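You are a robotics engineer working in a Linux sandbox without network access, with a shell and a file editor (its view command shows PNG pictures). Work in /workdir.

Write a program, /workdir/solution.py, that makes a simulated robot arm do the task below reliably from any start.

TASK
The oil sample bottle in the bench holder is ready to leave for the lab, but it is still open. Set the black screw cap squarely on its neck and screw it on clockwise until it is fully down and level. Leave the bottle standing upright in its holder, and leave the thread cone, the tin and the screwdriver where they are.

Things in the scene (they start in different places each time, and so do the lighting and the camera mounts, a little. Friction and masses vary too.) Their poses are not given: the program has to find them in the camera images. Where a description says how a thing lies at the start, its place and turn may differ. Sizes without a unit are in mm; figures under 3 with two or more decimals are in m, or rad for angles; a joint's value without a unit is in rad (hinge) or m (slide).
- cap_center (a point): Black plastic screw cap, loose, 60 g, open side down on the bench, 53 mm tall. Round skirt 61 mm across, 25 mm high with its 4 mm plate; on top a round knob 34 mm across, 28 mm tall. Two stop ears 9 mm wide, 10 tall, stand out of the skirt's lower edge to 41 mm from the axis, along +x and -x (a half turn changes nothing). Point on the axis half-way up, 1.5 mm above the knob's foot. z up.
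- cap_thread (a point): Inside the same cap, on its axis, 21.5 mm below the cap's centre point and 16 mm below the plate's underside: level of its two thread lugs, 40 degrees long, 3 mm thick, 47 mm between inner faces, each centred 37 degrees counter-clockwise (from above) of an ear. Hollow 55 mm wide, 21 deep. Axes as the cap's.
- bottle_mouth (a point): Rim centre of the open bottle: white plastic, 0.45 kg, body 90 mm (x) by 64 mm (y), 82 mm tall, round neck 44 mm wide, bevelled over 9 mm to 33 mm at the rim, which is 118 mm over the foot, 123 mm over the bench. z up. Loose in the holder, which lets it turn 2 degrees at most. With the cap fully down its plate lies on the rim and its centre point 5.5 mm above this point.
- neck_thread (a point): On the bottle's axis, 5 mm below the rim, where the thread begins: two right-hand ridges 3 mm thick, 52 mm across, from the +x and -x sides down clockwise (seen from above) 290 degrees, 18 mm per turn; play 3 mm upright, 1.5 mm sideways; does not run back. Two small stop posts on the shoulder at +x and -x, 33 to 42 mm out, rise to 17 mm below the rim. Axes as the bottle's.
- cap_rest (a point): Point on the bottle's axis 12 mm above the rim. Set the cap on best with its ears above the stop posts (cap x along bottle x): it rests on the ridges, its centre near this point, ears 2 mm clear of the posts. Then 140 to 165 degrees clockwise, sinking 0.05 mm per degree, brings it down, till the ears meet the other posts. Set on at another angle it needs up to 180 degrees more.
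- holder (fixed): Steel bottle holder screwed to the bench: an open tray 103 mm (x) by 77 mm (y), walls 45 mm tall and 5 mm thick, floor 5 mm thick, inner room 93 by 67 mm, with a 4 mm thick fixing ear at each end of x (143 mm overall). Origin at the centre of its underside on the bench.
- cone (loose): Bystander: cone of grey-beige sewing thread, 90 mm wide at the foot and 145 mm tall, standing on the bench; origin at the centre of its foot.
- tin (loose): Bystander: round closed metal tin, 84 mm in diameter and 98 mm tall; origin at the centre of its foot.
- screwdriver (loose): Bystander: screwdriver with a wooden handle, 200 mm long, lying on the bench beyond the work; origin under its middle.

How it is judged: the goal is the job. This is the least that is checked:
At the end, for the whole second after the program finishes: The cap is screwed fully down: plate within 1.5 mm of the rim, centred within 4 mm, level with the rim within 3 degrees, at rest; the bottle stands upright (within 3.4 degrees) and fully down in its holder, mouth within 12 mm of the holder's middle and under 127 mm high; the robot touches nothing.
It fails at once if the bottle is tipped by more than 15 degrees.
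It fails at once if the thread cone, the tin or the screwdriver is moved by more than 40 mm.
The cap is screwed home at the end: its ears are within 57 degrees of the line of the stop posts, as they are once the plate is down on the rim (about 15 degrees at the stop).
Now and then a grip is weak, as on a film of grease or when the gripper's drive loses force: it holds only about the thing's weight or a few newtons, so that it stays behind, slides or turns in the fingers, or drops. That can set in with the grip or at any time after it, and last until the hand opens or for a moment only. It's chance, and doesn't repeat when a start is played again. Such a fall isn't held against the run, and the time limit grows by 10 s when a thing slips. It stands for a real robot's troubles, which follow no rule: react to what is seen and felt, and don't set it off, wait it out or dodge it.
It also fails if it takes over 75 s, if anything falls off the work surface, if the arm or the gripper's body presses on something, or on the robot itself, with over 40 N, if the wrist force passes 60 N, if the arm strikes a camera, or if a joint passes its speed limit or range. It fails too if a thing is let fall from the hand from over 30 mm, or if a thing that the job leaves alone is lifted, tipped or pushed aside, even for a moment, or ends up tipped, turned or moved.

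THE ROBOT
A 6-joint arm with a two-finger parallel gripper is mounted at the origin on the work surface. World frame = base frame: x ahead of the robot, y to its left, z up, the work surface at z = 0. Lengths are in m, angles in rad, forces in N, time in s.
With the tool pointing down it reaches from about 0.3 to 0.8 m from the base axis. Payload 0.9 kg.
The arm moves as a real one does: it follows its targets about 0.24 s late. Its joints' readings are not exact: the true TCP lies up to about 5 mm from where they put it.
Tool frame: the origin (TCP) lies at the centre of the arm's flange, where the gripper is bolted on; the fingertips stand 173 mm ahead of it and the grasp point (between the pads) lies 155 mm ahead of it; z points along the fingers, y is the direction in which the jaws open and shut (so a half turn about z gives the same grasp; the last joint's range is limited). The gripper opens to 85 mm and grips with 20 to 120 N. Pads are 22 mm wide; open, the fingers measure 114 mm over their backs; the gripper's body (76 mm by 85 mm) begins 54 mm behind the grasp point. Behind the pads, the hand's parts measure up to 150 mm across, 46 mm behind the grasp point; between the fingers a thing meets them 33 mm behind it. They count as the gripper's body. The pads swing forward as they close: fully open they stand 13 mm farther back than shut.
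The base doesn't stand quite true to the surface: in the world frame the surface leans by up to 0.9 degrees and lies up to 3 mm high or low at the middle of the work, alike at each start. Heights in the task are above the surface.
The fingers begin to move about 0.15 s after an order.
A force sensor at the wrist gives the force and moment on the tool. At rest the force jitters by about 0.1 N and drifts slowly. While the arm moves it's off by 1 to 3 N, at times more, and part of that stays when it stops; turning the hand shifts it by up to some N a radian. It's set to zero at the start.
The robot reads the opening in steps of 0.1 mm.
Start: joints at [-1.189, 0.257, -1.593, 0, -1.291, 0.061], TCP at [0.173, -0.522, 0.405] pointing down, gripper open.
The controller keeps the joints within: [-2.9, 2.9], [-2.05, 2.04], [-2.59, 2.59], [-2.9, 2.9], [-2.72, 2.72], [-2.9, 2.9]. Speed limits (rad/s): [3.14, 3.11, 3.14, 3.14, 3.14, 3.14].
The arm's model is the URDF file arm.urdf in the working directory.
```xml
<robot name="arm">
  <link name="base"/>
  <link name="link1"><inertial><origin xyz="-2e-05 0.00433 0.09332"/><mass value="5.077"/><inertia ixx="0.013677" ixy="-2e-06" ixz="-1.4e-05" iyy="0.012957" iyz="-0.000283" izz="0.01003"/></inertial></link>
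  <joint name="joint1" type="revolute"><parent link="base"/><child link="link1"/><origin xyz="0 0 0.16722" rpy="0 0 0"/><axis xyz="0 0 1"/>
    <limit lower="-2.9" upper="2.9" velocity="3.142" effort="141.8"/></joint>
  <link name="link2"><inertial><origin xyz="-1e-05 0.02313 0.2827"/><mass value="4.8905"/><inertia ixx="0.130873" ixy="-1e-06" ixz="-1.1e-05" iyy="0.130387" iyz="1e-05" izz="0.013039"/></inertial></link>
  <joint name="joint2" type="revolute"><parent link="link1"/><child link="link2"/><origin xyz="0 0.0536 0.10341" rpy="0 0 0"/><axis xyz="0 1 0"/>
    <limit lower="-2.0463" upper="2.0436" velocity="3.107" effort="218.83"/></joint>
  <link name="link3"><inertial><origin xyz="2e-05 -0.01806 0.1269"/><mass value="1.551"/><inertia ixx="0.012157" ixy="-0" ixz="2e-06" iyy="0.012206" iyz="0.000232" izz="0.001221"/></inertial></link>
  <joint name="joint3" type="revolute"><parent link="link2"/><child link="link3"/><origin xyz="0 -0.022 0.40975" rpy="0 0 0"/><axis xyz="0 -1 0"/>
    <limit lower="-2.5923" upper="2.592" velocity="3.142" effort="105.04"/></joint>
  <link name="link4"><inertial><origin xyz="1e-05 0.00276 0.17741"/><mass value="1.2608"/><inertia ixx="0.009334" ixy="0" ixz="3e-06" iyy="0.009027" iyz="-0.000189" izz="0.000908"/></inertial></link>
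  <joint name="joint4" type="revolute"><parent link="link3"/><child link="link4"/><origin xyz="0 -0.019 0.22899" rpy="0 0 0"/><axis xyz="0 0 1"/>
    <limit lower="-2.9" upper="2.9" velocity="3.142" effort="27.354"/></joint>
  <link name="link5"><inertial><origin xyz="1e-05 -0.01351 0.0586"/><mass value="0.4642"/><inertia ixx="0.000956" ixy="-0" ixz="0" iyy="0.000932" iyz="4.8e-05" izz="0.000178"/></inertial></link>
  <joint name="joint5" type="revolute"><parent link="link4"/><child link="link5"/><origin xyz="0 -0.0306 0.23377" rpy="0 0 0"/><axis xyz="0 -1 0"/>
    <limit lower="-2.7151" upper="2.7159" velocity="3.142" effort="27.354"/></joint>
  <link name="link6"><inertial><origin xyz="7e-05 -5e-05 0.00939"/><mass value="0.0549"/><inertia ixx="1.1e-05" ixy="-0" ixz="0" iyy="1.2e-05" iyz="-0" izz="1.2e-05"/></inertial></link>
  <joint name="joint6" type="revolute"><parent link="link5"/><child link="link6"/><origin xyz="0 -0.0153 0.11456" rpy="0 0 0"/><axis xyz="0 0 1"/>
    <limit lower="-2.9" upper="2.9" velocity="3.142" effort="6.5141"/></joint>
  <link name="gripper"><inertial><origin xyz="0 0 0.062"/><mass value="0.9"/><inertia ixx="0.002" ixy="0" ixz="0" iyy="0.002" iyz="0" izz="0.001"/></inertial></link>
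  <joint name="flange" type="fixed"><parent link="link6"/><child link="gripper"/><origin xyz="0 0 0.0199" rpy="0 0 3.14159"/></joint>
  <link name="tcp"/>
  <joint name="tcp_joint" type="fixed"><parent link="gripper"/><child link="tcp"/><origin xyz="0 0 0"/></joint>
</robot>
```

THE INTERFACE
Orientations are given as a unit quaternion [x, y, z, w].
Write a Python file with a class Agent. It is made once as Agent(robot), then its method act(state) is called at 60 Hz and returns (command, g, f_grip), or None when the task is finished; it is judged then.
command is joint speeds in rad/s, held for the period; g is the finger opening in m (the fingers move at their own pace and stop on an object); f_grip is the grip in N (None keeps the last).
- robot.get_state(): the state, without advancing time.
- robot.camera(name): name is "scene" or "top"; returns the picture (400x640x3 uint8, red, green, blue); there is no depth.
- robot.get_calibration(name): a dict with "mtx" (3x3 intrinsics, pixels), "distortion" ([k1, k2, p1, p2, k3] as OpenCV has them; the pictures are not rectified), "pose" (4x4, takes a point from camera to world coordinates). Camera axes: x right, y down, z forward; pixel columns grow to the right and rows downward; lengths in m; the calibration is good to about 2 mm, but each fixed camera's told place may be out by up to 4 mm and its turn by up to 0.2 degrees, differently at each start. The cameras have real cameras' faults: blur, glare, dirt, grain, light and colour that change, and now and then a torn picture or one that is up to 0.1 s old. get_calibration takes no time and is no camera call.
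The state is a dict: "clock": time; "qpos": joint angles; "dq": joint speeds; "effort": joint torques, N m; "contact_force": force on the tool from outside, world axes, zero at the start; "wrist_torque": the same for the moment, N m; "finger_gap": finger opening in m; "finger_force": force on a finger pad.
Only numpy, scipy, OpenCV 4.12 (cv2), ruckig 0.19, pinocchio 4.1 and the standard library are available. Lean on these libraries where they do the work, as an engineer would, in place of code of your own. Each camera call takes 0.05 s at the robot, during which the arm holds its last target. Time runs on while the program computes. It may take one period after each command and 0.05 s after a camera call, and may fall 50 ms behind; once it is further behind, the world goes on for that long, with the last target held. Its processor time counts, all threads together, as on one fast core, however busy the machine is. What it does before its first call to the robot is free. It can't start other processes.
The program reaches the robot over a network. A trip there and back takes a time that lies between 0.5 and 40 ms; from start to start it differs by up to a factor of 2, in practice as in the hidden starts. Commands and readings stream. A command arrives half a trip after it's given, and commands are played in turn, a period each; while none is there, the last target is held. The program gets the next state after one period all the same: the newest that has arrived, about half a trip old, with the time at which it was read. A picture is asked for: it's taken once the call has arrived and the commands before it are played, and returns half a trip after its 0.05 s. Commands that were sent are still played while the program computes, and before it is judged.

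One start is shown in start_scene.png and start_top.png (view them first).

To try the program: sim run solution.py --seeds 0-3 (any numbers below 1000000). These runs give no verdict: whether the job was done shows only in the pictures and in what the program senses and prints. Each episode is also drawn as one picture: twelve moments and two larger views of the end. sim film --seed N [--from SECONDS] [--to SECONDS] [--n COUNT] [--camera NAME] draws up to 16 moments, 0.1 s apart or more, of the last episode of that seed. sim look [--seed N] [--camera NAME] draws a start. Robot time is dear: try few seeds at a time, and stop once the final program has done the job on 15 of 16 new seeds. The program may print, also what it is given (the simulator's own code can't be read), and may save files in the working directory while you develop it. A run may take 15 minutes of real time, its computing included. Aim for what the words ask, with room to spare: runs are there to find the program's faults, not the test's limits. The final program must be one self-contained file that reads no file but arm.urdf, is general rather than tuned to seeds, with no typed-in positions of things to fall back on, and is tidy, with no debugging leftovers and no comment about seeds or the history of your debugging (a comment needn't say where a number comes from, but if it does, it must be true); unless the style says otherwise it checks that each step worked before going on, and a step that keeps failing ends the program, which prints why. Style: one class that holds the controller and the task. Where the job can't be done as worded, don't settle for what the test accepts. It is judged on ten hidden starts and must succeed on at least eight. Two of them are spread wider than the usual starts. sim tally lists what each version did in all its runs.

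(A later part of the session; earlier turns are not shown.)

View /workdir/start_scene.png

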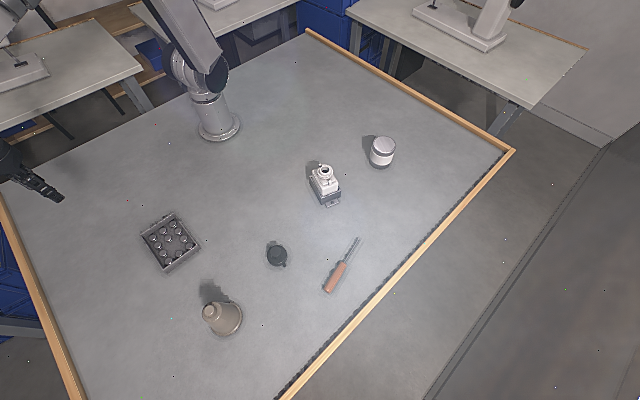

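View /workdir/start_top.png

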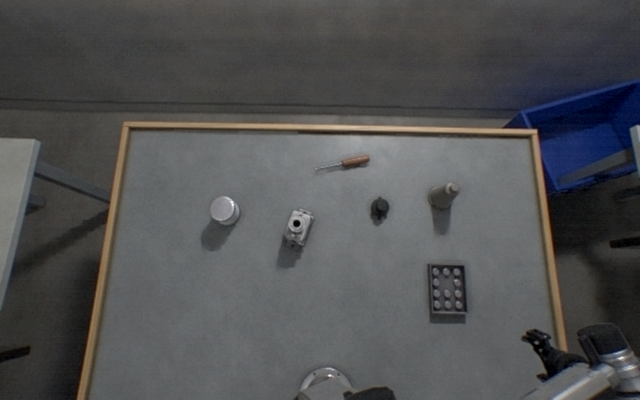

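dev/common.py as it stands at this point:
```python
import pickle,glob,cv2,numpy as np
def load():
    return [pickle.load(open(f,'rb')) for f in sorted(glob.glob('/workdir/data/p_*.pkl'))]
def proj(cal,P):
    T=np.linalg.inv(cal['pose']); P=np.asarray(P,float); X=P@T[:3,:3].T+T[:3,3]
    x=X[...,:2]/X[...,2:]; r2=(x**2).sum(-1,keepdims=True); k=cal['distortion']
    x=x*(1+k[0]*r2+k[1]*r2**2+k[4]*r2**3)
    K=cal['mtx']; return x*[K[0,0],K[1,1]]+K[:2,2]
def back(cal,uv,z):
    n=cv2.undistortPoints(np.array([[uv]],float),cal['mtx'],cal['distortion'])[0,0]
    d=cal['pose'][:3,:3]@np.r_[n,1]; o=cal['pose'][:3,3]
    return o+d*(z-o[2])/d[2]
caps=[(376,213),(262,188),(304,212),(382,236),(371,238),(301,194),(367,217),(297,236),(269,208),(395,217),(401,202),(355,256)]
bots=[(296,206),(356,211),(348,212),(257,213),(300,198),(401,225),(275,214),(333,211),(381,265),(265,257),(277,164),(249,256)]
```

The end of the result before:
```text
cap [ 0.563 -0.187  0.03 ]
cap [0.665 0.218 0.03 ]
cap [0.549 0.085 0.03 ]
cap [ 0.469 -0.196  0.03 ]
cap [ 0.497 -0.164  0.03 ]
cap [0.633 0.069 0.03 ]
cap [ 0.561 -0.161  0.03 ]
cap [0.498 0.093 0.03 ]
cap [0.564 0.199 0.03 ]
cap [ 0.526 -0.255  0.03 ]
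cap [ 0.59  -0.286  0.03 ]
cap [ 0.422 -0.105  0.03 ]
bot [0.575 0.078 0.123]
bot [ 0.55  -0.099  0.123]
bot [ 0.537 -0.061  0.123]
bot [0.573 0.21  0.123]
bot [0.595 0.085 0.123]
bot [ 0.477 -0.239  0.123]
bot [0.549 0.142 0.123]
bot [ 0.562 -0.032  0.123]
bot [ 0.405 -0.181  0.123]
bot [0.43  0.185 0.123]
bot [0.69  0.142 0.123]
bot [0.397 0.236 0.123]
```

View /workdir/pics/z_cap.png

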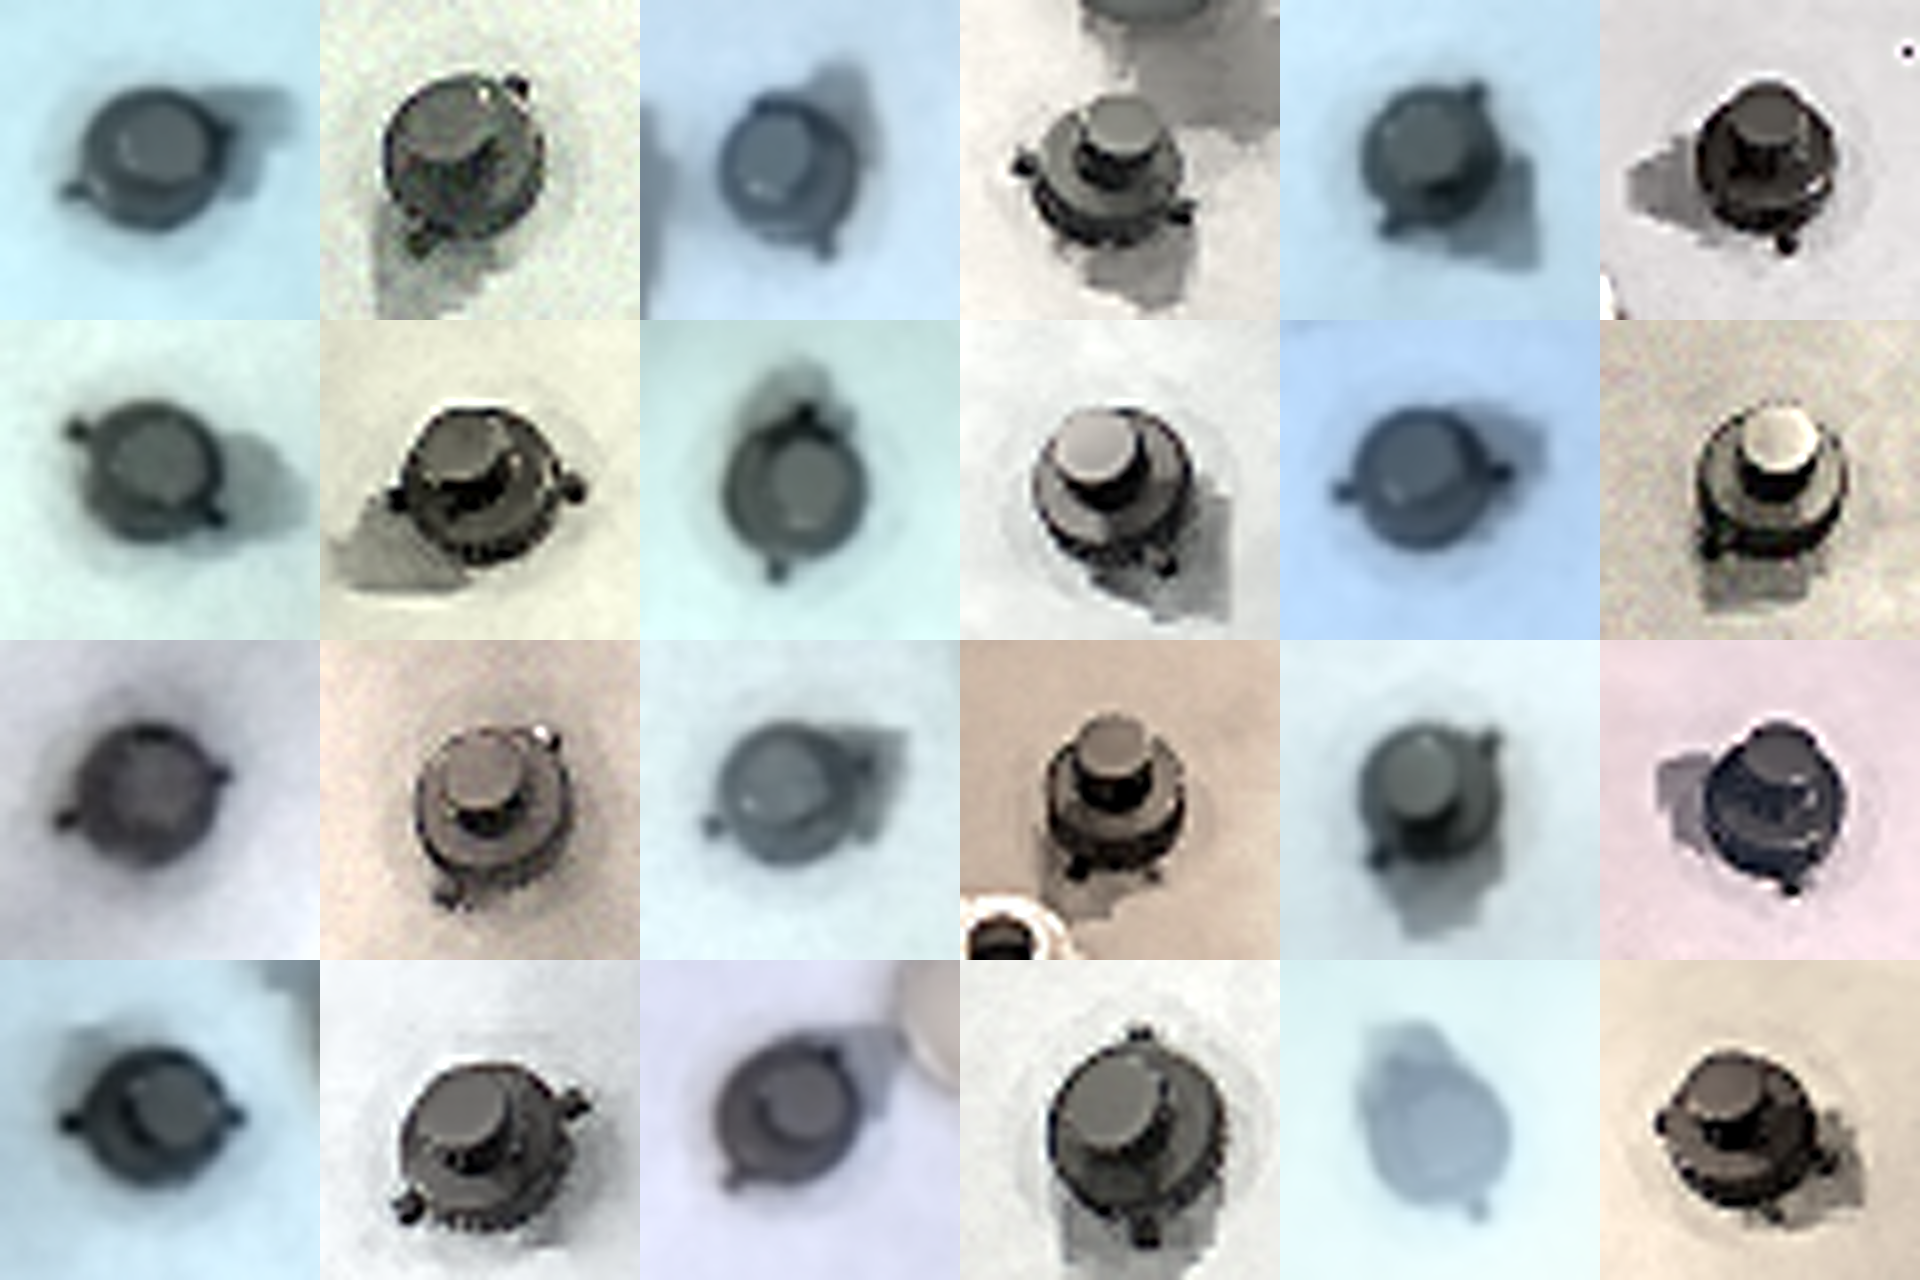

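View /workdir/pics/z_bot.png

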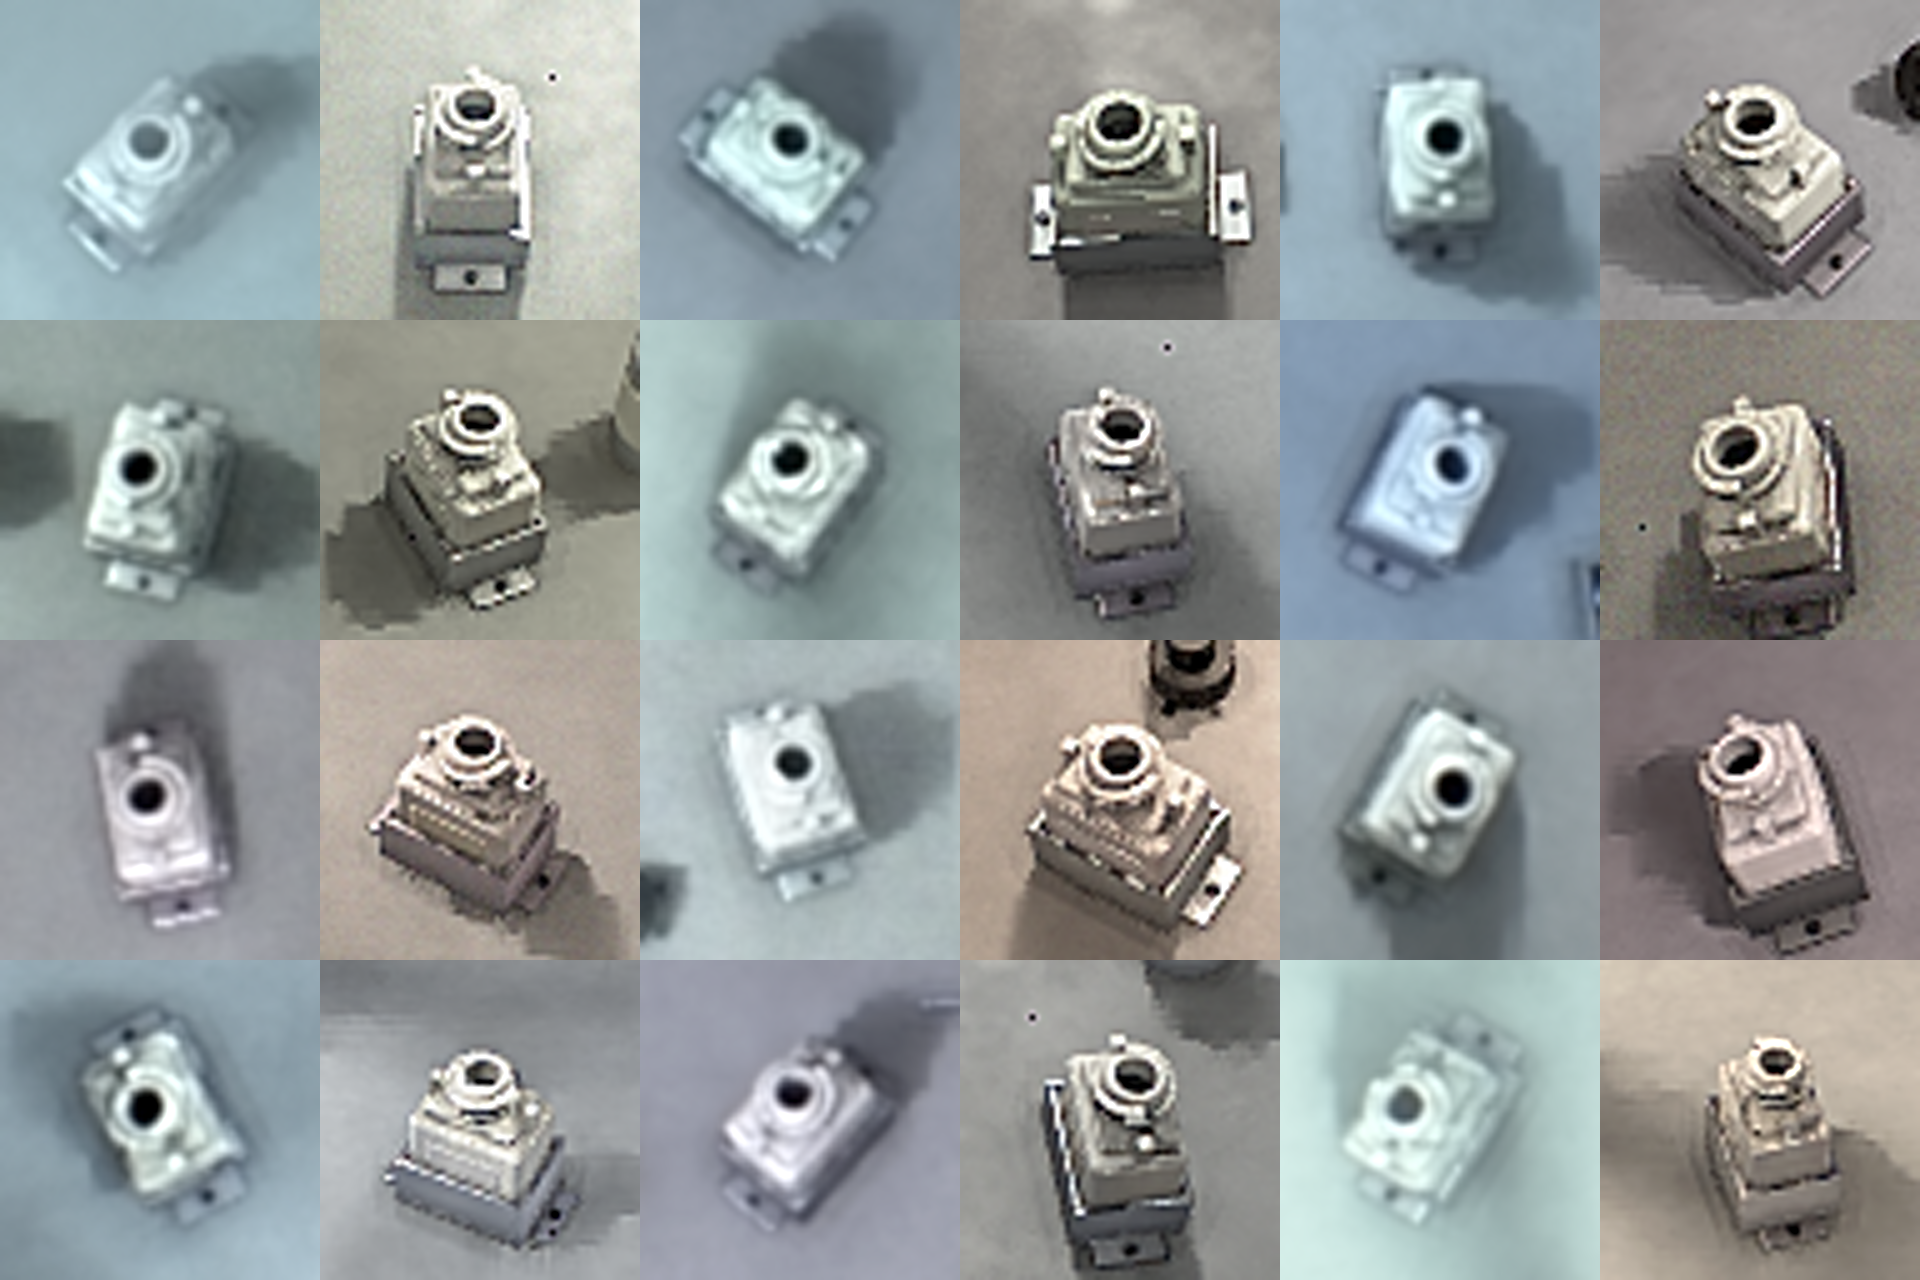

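```bash
cd /workdir/dev; cat > v3.py <<'E'
from common import *
D=load()
def rect(d,n,P,R=0.04,N=240):
    g=np.linspace(-R,R,N); X,Y=np.meshgrid(g,g,indexing='ij')
    pts=np.stack([P[0]-X,P[1]-Y,np.full_like(X,P[2])],-1)
    uv=proj(d[n+'_cal'],pts).astype(np.float32)
    im=np.median(d[n],0)[...,::-1].astype(np.float32)
    o=cv2.remap(im,uv[...,0],uv[...,1],cv2.INTER_CUBIC)
    return o/np.percentile(o,99.5)*255
rows=[]
for d,uv in zip(D,bots):
    P=back(d['top_cal'],uv,0.123)
    rows.append(np.hstack([rect(d,n,P) for n in('top','scene')]))
cv2.imwrite('/workdir/pics/t.png',np.vstack([np.hstack(rows[i:i+3]) for i in range(0,12,3)]).clip(0,255).astype(np.uint8))
d=D[1]
a=np.median(d['scene'],0)[...,::-1].astype(np.uint8)
b=np.median(D[10]['scene'],0)[...,::-1].astype(np.uint8)
cv2.imwrite('/workdir/pics/t2.png',np.hstack([cv2.resize(a[130:360,120:420],None,fx=3,fy=3,interpolation=cv2.INTER_CUBIC),cv2.resize(b[120:350,120:420],None,fx=3,fy=3,interpolation=cv2.INTER_CUBIC)]))
for d in D:
    print([np.round([f.mean() for f in d[n]],1) for n in('top','scene')])
E
python3 v3.py
```

View /workdir/pics/t.png

View /workdir/pics/t2.png

```text
[array([94.9, 96. , 96. , 97.9, 99.6, 95.4]), array([119.3, 125.2, 119.9, 125.2, 123.5, 123.1])]
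[array([116.7, 116.7, 116.7, 116.1, 116.7, 114.3]), array([110.8, 112.3, 111.4, 110.5, 110.2, 109.4])]
[array([90.8, 89.5, 90.7, 90.8, 90.8, 90.8]), array([118.6, 117. , 120. , 119.3, 119.8, 118.5])]
[array([78.9, 79.3, 79.6, 79.4, 79.4, 79.5]), array([112.8, 109.9, 111.2, 111. , 113.7, 111.7])]
[array([91.2, 91.2, 89.2, 92.9, 88.4, 86.1]), array([104.1, 103.1, 103.1, 104.1, 104.6, 105.5])]
[array([119. , 119. , 114.4, 123.7, 116.6, 118. ]), array([105.4, 105.9, 103.8, 104.3, 106.7, 105.6])]
[array([102.7, 102.6,  98.2,  99.2, 100.1,  99.4]), array([133.6, 132.9, 132.5, 131.2, 133.5, 133.6])]
[array([145.4, 146.2, 145.5, 145.4, 137.3, 146.9]), array([124.3, 123.5, 123.2, 124.7, 124.4, 124.3])]
[array([92.6, 92.6, 92.5, 92.5, 92.5, 91.1]), array([70. , 70.1, 70.3, 67.9, 70.2, 70.1])]
[array([70.2, 72. , 71. , 71.1, 70.5, 71.2]), array([150.3, 153.4, 150.3, 150.3, 150.3, 150.3])]
[array([106., 106., 106., 106., 106., 106.]), array([108.1, 107.2, 105.6, 107.2, 107.2, 107.2])]
[array([171.1, 169.6, 168.1, 170.2, 172.2, 173.1]), array([86.4, 89.2, 89.4, 89.1, 89. , 90.2])]
```

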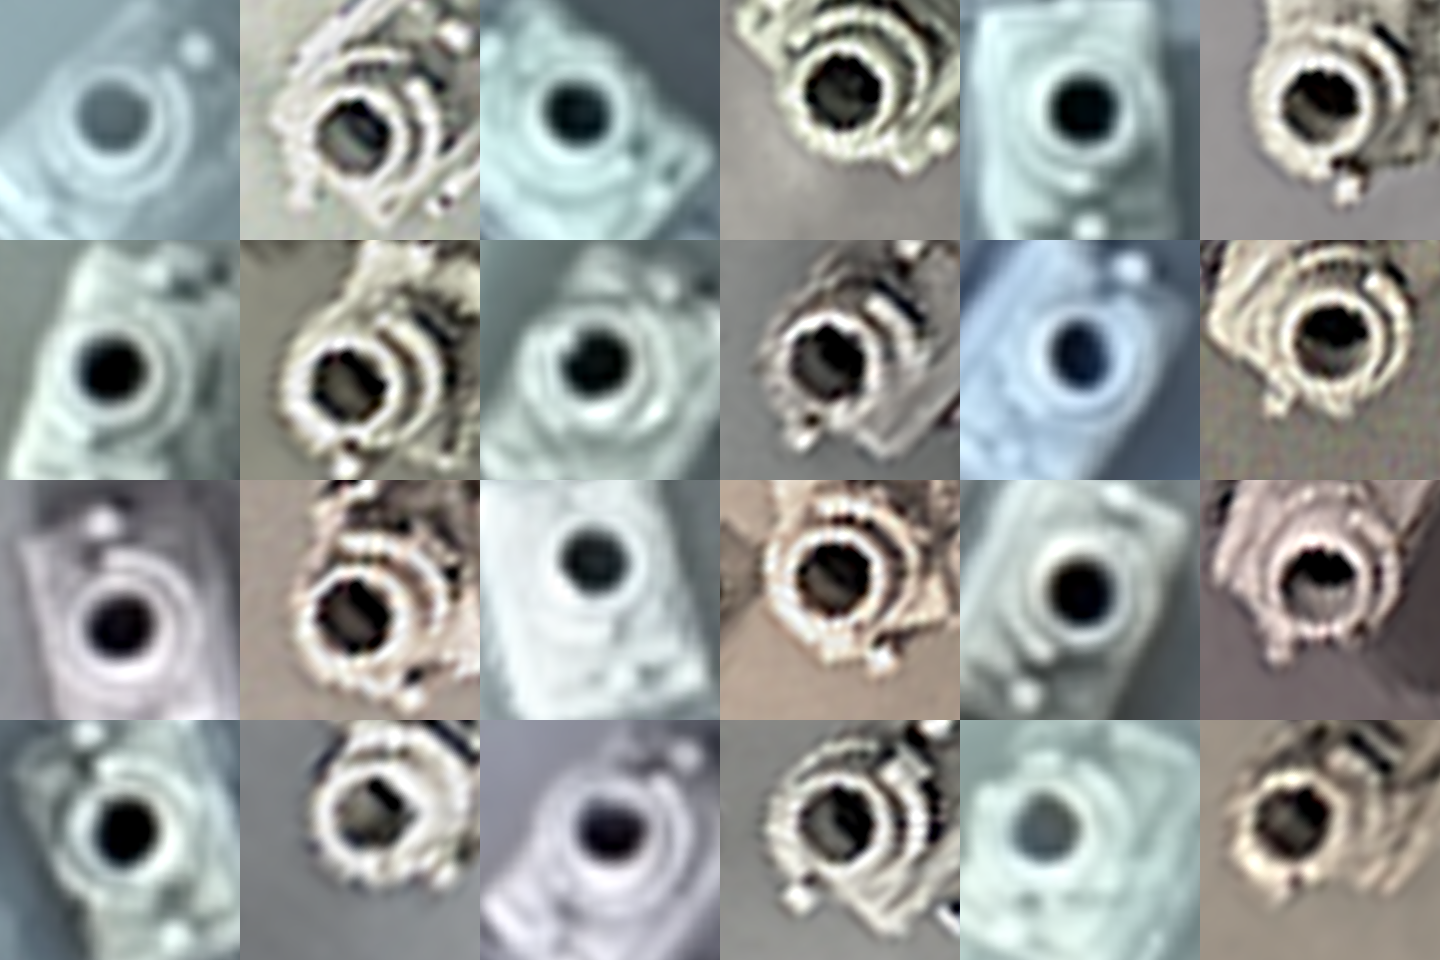

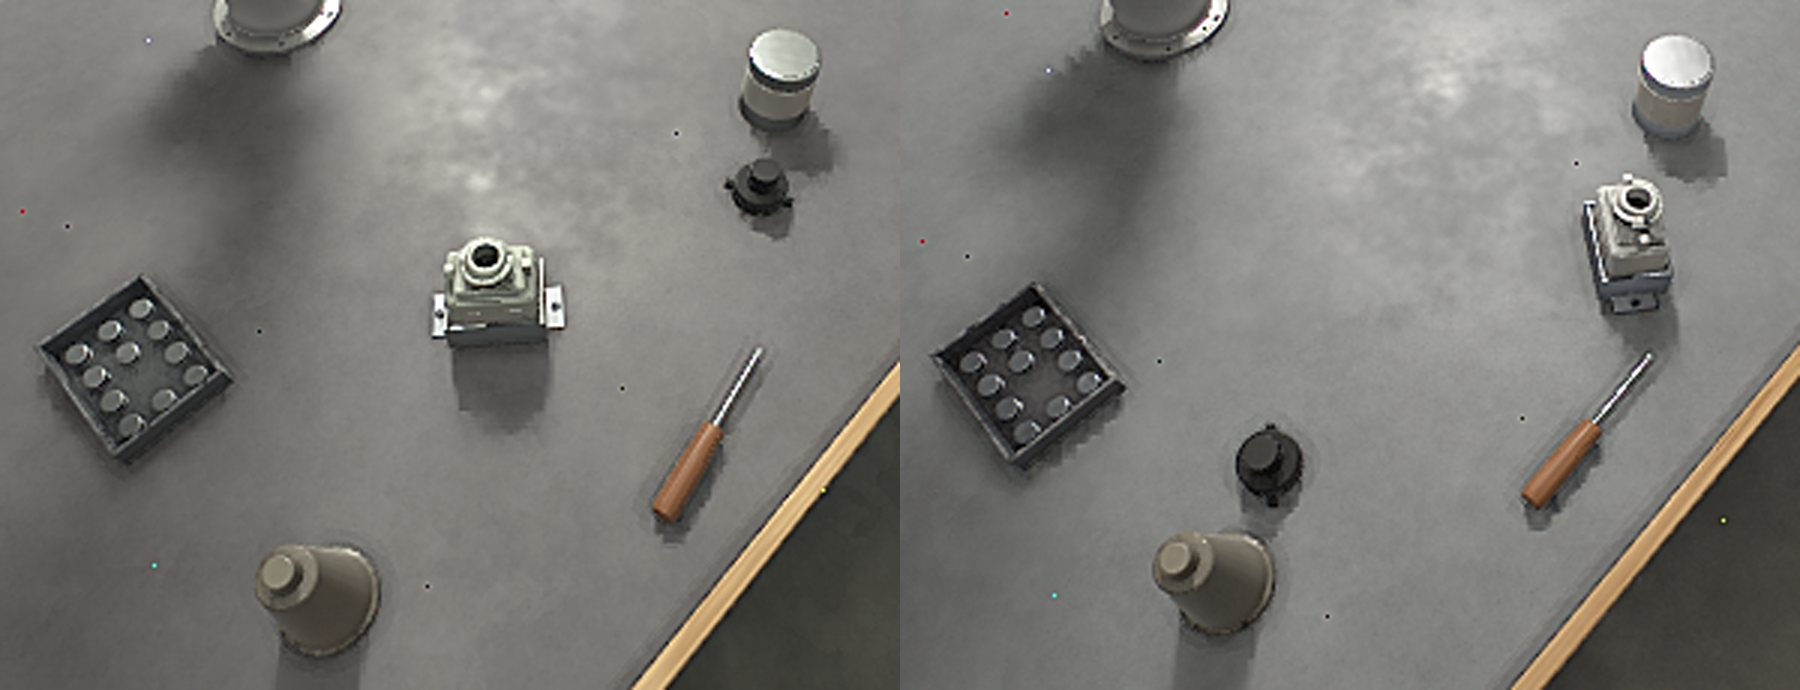

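```bash
cd /workdir/dev; cat > per.py <<'E'
import numpy as np, cv2
CAMERAS=("top","scene")
WORK_X,WORK_Y=(0.26,0.82),(-0.52,0.52)
RIM_HEIGHT=0.123
# Outlines: (radius, height, part seen from the camera, dark inside)
SHAPES={
 "cap":[(0.0305,0.001,"near",True),(0.0305,0.025,"far",True)],
 "mouth":[(0.0125,RIM_HEIGHT,"all",True)],
 "tin":[(0.042,0.0,"near",False),(0.042,0.098,"all",False)],
 "cone":[(0.045,0.002,"near",False),(0.026,0.125,"all",False),(0.014,0.145,"all",False)],
}
BOTTLE_BOXES=[(0.0515,0.0385,0.0),(0.0515,0.0385,0.045),(0.045,0.032,0.085),(0.0715,0.02,0.003)]
class P:
    def __init__(s,robot): s.robot=robot
    def _look(self,frames=5):
        self.views={}
        for name in CAMERAS:
            cal=self.robot.get_calibration(name)
            shots=np.sort([self.robot.camera(name) for _ in range(frames)],axis=0)
            picture=shots[1:-1].mean(axis=0,dtype=np.float32)
            mtx=np.array([[2,0,.5],[0,2,.5],[0,0,1]])@cal["mtx"]
            size=(2*picture.shape[1],2*picture.shape[0])
            maps=cv2.initUndistortRectifyMap(cal["mtx"],cal["distortion"],None,mtx,size,cv2.CV_32FC1)
            colour=np.log(np.maximum(cv2.remap(picture,*maps,cv2.INTER_CUBIC),0)+25)
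            colour=cv2.GaussianBlur(colour,(0,0),0.8)
            self.views[name]=dict(colour=colour,grey=colour@np.full(3,1/3,np.float32),eye=cal["pose"][:3,3],
                 project=(mtx@np.linalg.inv(cal["pose"])[:3]).astype(np.float32))
    @staticmethod
    def _sample(view,layer,centres,offsets):
        m=view["project"]
        c=(centres@m[:,:3].T+m[:,3]).astype(np.float32); o=(offsets@m[:,:3].T).astype(np.float32)
        u,v,w=(c[:,i,None]+o[:,i] for i in range(3))
        return cv2.remap(view[layer],u/w,v/w,cv2.INTER_LINEAR,borderMode=cv2.BORDER_REPLICATE)
    def _edges(self,view,centres,points,normals,dark,reach,soft):
        along=np.cross([0,0,1],normals)
        def step(layer,d): return self._sample(view,layer,centres,points+reach*d)-self._sample(view,layer,centres,points-reach*d)
        if dark: return np.tanh(step("grey",normals)/soft)
        a,b=(np.sqrt(cv2.transform(step("colour",d)**2,np.ones((1,3))/3)) for d in (normals,along))
        return (a-b)/(a+b+soft/3)
    def _outline(self,view,shape,centres,reach,count,soft):
        ang=np.linspace(0,2*np.pi,count,endpoint=False)
        normals=np.c_[np.cos(ang),np.sin(ang),0*ang]
        facing=(view["eye"]-centres)@normals.T>0
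        total=weight=0
        for r,z,part,dark in SHAPES[shape]:
            seen={"near":facing,"far":~facing,"all":facing|True}[part]
            total=total+(seen*self._edges(view,centres,r*normals+[0,0,z],normals,dark,reach,soft)).sum(1)
            weight=weight+seen.sum(1)
        return total/weight
    @staticmethod
    def _grid(xs,ys):
        x,y=np.meshgrid(xs,ys,indexing="ij"); return np.c_[x.ravel(),y.ravel(),np.zeros(x.size)]
    def _refine(self,view,shape,centre):
        for span,reach,soft in((0.012,0.004,0.25),(0.002,0.0025,0.5)):
            d=np.linspace(-span,span,13); c=centre+self._grid(d,d)
            s=self._outline(view,shape,c,reach,48,soft); centre=c[s.argmax()]
        return centre,self._outline(view,shape,centre[None],0.004,48,0.15)[0]
    def _candidates(self,shape,count=4):
        xs,ys=np.arange(*WORK_X,0.006),np.arange(*WORK_Y,0.006)
        grid=self._grid(xs,ys)
        maps=[self._outline(v,shape,grid,0.006,16,0.2).reshape(len(xs),-1) for v in self.views.values()]
        score=(maps[0]+cv2.dilate(maps[1],np.ones((5,5),np.uint8))).ravel()
        out=[]
        for _ in range(count):
            c=grid[score.argmax()]
            score[np.linalg.norm(grid-c,axis=1)<0.04]=-9
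            out.append([self._refine(v,shape,c) for v in self.views.values()])
        return out
    def _bottle_yaw(self,spots):
        pts,nor=[],[]
        for hx,hy,z in BOTTLE_BOXES:
            for s in(-1,1):
                for t in np.linspace(-.8,.8,9):
                    pts.append((s*hx,t*hy,z));nor.append((s,0,0))
                    if hx<0.06: pts.append((t*hx,s*hy,z));nor.append((0,s,0))
        pts,nor=np.array(pts),np.array(nor,float)
        yaws=np.radians(np.arange(-90,90,2)); R=np.array([cv2.Rodrigues(np.array([0,0,y]))[0] for y in yaws])
        p,n=(np.einsum("yij,pj->ypi",R,a).reshape(-1,3) for a in(pts,nor))
        sc=[]
        for v,c in zip(self.views.values(),spots):
            e=self._edges(v,c[None],p,n,False,0.003,0.2)[0]
            seen=(p[:,2]>0.06)|(n@(v["eye"]-c)>0)
            sc.append((e*seen).reshape(len(yaws),-1).sum(1)/seen.reshape(len(yaws),-1).sum(1))
        s=sum(sc)
        return yaws[s.argmax()],s.max()/2,[int(np.degrees(yaws[x.argmax()])) for x in sc]
    def _cap_yaw(self,spots):
        ang=np.radians(np.arange(0,360,3)); d=np.c_[np.cos(ang),np.sin(ang),0*ang]
        sc=[]
        for v,c in zip(self.views.values(),spots):
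            ring=np.mean([self._sample(v,"grey",c[None],r*d+[0,0,z])[0] for r in(0.036,0.039) for z in(0.004,0.009)],axis=0)
            dip=np.minimum(np.roll(ring,6),np.roll(ring,-6))-ring
            sc.append(dip.clip(-0.05,None).reshape(2,-1).sum(0))
        s=sum(sc)
        return ang[s.argmax()],s.max(),[int(np.degrees(ang[x.argmax()])) for x in sc]
E
cat > tp.py <<'E'
from common import *
from per import *
import time
cv2.setNumThreads(1)
class R:
    def __init__(s,d): s.d=d; s.i=0
    def get_calibration(s,n): return s.d[n+'_cal']
    def camera(s,n): s.i+=1; return s.d[n][s.i%len(s.d[n])]
for k,d in enumerate(load()):
    p=P(R(d)); t=time.process_time(); p._look(); print('seed',k,round(time.process_time()-t,2))
    for sh in SHAPES:
        t=time.process_time()
        c=p._candidates(sh); c.sort(key=lambda c:-c[0][1]-c[1][1])
        ex=''
        if sh=='mouth': ex=[np.round(p._bottle_yaw([x[0] for x in cc])[1],2) for cc in c],p._bottle_yaw([x[0] for x in c[0]])
        if sh=='cap': ex=p._cap_yaw([x[0] for x in c[0]])
        print('  ',sh,c[0][0][0][:2].round(4),((c[0][1][0]-c[0][0][0])[:2]*1e3).round(1),' '.join('%.2f/%.2f'%(x[0][1],x[1][1]) for x in c),'%.2fs'%(time.process_time()-t),str(ex).replace('np.float64','').replace('np.float32',''))
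E
OMP_NUM_THREADS=1 python3 tp.py
```

```text
seed 0 0.55
   cap [ 0.5637 -0.1873] [-6.  -0.7] 0.94/0.90 0.52/0.56 0.51/0.45 0.45/0.42 0.13s ((1.8849555921538759), (2.1540527), [111, 108])
   mouth [0.5753 0.0803] [-6.3 -0.7] 1.00/1.00 0.79/0.83 0.77/0.50 0.76/0.39 0.14s ([(0.35), (0.11), (0.07), (0.04)], ((-0.7330382858376184), (0.3479728698730469), [-42, -40]))
   tin [0.598  0.3703] [-5.3  1.7] 0.53/0.53 0.33/0.18 0.24/0.25 0.15/0.22 0.29s 
   cone [0.572  0.0783] [ 7.3 -9.3] 0.49/0.43 0.35/0.38 0.27/0.24 0.38/0.10 0.42s 
seed 1 0.37
   cap [0.662 0.224] [ 3.3 -6. ] 0.97/0.75 0.54/0.71 0.48/0.59 0.48/0.46 0.13s ((0.4188790204786391), (1.3605208), [21, 29])
   mouth [ 0.552  -0.0917] [ 7.  -8.3] 1.00/1.00 0.73/0.62 0.77/0.56 0.73/0.48 0.14s ([(0.4), (0.04), (0.05), (0.12)], ((0.8377580409572782), (0.39699059945565685), [48, 48]))
   tin [0.589  0.3447] [ 5.7 -8.3] 0.49/0.59 0.32/0.15 0.24/0.22 0.29/0.14 0.27s 
   cone [ 0.5503 -0.091 ] [ 11.7 -11. ] 0.43/0.26 0.16/0.48 0.36/0.27 0.34/0.16 0.36s 
seed 2 0.35
   cap [0.5513 0.0877] [-2.   3.3] 0.97/0.97 0.50/0.61 0.57/0.45 0.59/0.43 0.11s ((2.6179938779914944), (1.9540048), [150, 147])
   mouth [ 0.5407 -0.0623] [1.7 1.7] 1.00/1.00 0.69/0.70 0.79/0.52 0.78/0.53 0.13s ([(0.37), (0.06), (0.04), (0.2)], ((0.13962634015954636), (0.36745836705337337), [0, 8]))
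   tin [0.634  0.4147] [-3.3  1.7] 0.53/0.57 0.26/0.28 0.40/0.12 0.23/0.20 0.30s 
   cone [ 0.537  -0.0623] [17. -6.] 0.39/0.50 0.37/0.35 0.39/0.07 0.03/0.40 0.37s 
seed 3 0.29
   cap [ 0.4713 -0.1973] [-3.7  3. ] 0.92/0.84 0.57/0.58 0.62/0.48 0.53/0.48 0.10s ((0.8901179185171081), (2.8170834), [51, 51])
   mouth [0.5693 0.213 ] [-5.   1.3] 1.00/1.00 0.86/0.81 0.78/0.69 0.76/0.67 0.11s ([(0.35), (0.05), (0.04), (0.07)], ((-0.3839724354387525), (0.3509057009661639), [-20, -22]))
   tin [0.618 0.387] [-5.7 -2.3] 0.63/0.54 0.38/0.20 0.25/0.28 0.21/0.25 0.26s 
   cone [0.5657 0.2093] [ 10.  -10.3] 0.47/0.48 0.43/0.12 0.30/0.17 0.16/0.23 0.31s 
seed 4 0.26
   cap [ 0.494  -0.1657] [-1.   0.3] 0.94/0.96 0.50/0.59 0.45/0.48 0.46/0.42 0.11s ((3.036872898470133), (1.287292), [174, 138])
   mouth [0.5933 0.0857] [0.3 3. ] 1.00/1.00 0.77/0.80 0.85/0.54 0.73/0.54 0.11s ([(0.31), (0.13), (0.04), (0.05)], ((-0.4537856055185257), (0.30728477901882595), [-28, -26]))
   tin [0.6627 0.342 ] [-3.  6.] 0.61/0.54 0.31/0.25 0.39/0.16 0.31/0.21 0.32s 
   cone [0.5893 0.0847] [14.3 -7. ] 0.51/0.38 0.30/0.34 0.25/0.21 0.25/0.15 0.41s 
seed 5 0.32
   cap [0.6357 0.074 ] [-0.3  2.3] 0.93/0.65 0.57/0.76 0.48/0.66 0.57/0.57 0.11s ((1.5707963267948966), (2.1406505), [90, 90])
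   mouth [ 0.4787 -0.2387] [ 5.  -3.7] 1.00/1.00 0.87/0.67 0.61/0.91 0.58/0.66 0.14s ([(0.47), (0.1), (0.12), (0.08)], ((-0.5585053606381855), (0.4676191070933401), [-34, -32]))
   tin [0.6267 0.385 ] [ 1.3 -1. ] 0.54/0.56 0.34/0.24 0.35/0.15 0.25/0.19 0.33s 
   cone [ 0.476 -0.236] [10.3 -7.7] 0.42/0.22 0.33/0.30 0.32/0.21 0.36/0.07 0.39s 
seed 6 0.41
   cap [ 0.5643 -0.1593] [2.7 3. ] 0.94/0.91 0.48/0.52 0.45/0.50 0.38/0.56 0.13s ((1.8325957145940461), (1.1832604), [108, 99])
   mouth [0.54   0.1417] [3.7 2. ] 1.00/1.00 0.78/0.76 0.62/0.79 0.67/0.63 0.14s ([(0.36), (0.13), (0.04), (0.04)], ((0.17453292519943295), (0.3635071059803904), [10, 12]))
   tin [0.559 0.44 ] [4.7 2.3] 0.51/0.55 0.41/0.24 0.29/0.25 0.21/0.26 0.33s 
   cone [0.5377 0.139 ] [16.7 -8. ] 0.52/0.50 0.36/0.32 0.47/0.12 0.24/0.25 0.46s 
seed 7 0.41
   cap [0.5013 0.0977] [-8.7  2.3] 0.90/0.87 0.55/0.63 0.47/0.58 0.48/0.56 0.13s ((1.9373154697137058), (1.891444), [111, 111])
   mouth [ 0.5747 -0.0297] [-6.   0.3] 1.00/1.00 0.89/0.78 0.52/0.88 0.55/0.49 0.14s ([(0.42), (0.05), (0.04), (0.03)], ((0.24434609527920614), (0.41962145581657506), [14, 14]))
   tin [0.5913 0.3493] [-6.7  2. ] 0.52/0.56 0.37/0.15 0.36/0.15 0.29/0.21 0.33s 
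   cone [ 0.5707 -0.0293] [ 9.3 -8.3] 0.43/0.49 0.35/0.39 0.40/0.09 0.14/0.22 0.46s 
seed 8 0.37
   cap [0.568 0.204] [-2.  5.] 0.93/0.95 0.62/0.43 0.50/0.56 0.57/0.45 0.13s ((2.5132741228718345), (1.0556507), [144, 141])
   mouth [ 0.4077 -0.1813] [2.3 1.3] 1.00/0.98 0.86/0.61 0.87/0.55 0.92/0.42 0.14s ([(0.43), (0.12), (0.05), (0.1)], ((-0.4188790204786391), (0.4255045431631583), [-24, -26]))
   tin [0.6063 0.3827] [0.  4.3] 0.60/0.57 0.28/0.29 0.31/0.22 0.37/0.09 0.34s 
   cone [ 0.6253 -0.4183] [0.7 0. ] 0.34/0.30 0.47/0.17 0.14/0.37 0.31/0.11 0.46s 
seed 9 0.41
   cap [ 0.5277 -0.2583] [ 6.3 -0.3] 0.93/0.92 0.77/0.47 0.56/0.56 0.53/0.55 0.14s ((1.5184364492350666), (2.6743984), [87, 87])
   mouth [0.4327 0.1827] [ 5.7 -2.3] 1.00/1.00 0.92/0.83 0.90/0.80 0.61/0.84 0.15s ([(0.37), (0.09), (0.11), (0.09)], ((0.3839724354387525), (0.37308951954782743), [18, 22]))
   tin [0.6313 0.4227] [ 4. -4.] 0.64/0.59 0.32/0.26 0.31/0.25 0.34/0.14 0.33s 
   cone [0.4307 0.1793] [ 23. -14.] 0.43/0.35 0.31/0.29 0.35/0.20 0.36/0.07 0.47s 
seed 10 0.45
   cap [ 0.594 -0.286] [2.7 3.7] 0.98/0.94 0.63/0.63 0.62/0.51 0.57/0.46 0.14s ((2.4609142453120048), (2.161439), [144, 141])
   mouth [0.6923 0.1387] [2.7 4.3] 1.00/1.00 0.79/0.80 0.76/0.62 0.70/0.58 0.14s ([(0.41), (0.12), (0.12), (0.04)], ((-0.7330382858376184), (0.4069083649435161), [-38, -42]))
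   tin [0.5997 0.338 ] [1.3 5. ] 0.49/0.54 0.31/0.22 0.32/0.19 0.27/0.11 0.35s 
   cone [0.6893 0.136 ] [10.7 -5.7] 0.42/0.41 0.36/0.32 0.28/0.21 0.41/0.07 0.49s 
seed 11 0.45
   cap [ 0.4153 -0.1073] [ 0.3 -3.3] 0.79/0.96 0.32/0.56 0.33/0.54 0.34/0.52 0.14s ((0.5759586531581288), (1.2226319), [33, 33])
   mouth [0.4003 0.2477] [ 2. -2.] 1.00/1.00 0.59/0.85 0.53/0.70 0.59/0.44 0.15s ([(0.24), (0.09), (0.08), (0.08)], ((-0.3839724354387525), (0.24435752115131895), [-24, -22]))
   tin [0.6293 0.3807] [5. 3.] 0.43/0.54 0.26/0.26 0.33/0.12 0.26/0.08 0.34s 
   cone [ 0.5493 -0.3983] [7.3 0. ] 0.35/0.48 0.42/0.15 0.19/0.18 0.24/0.12 0.48s
```

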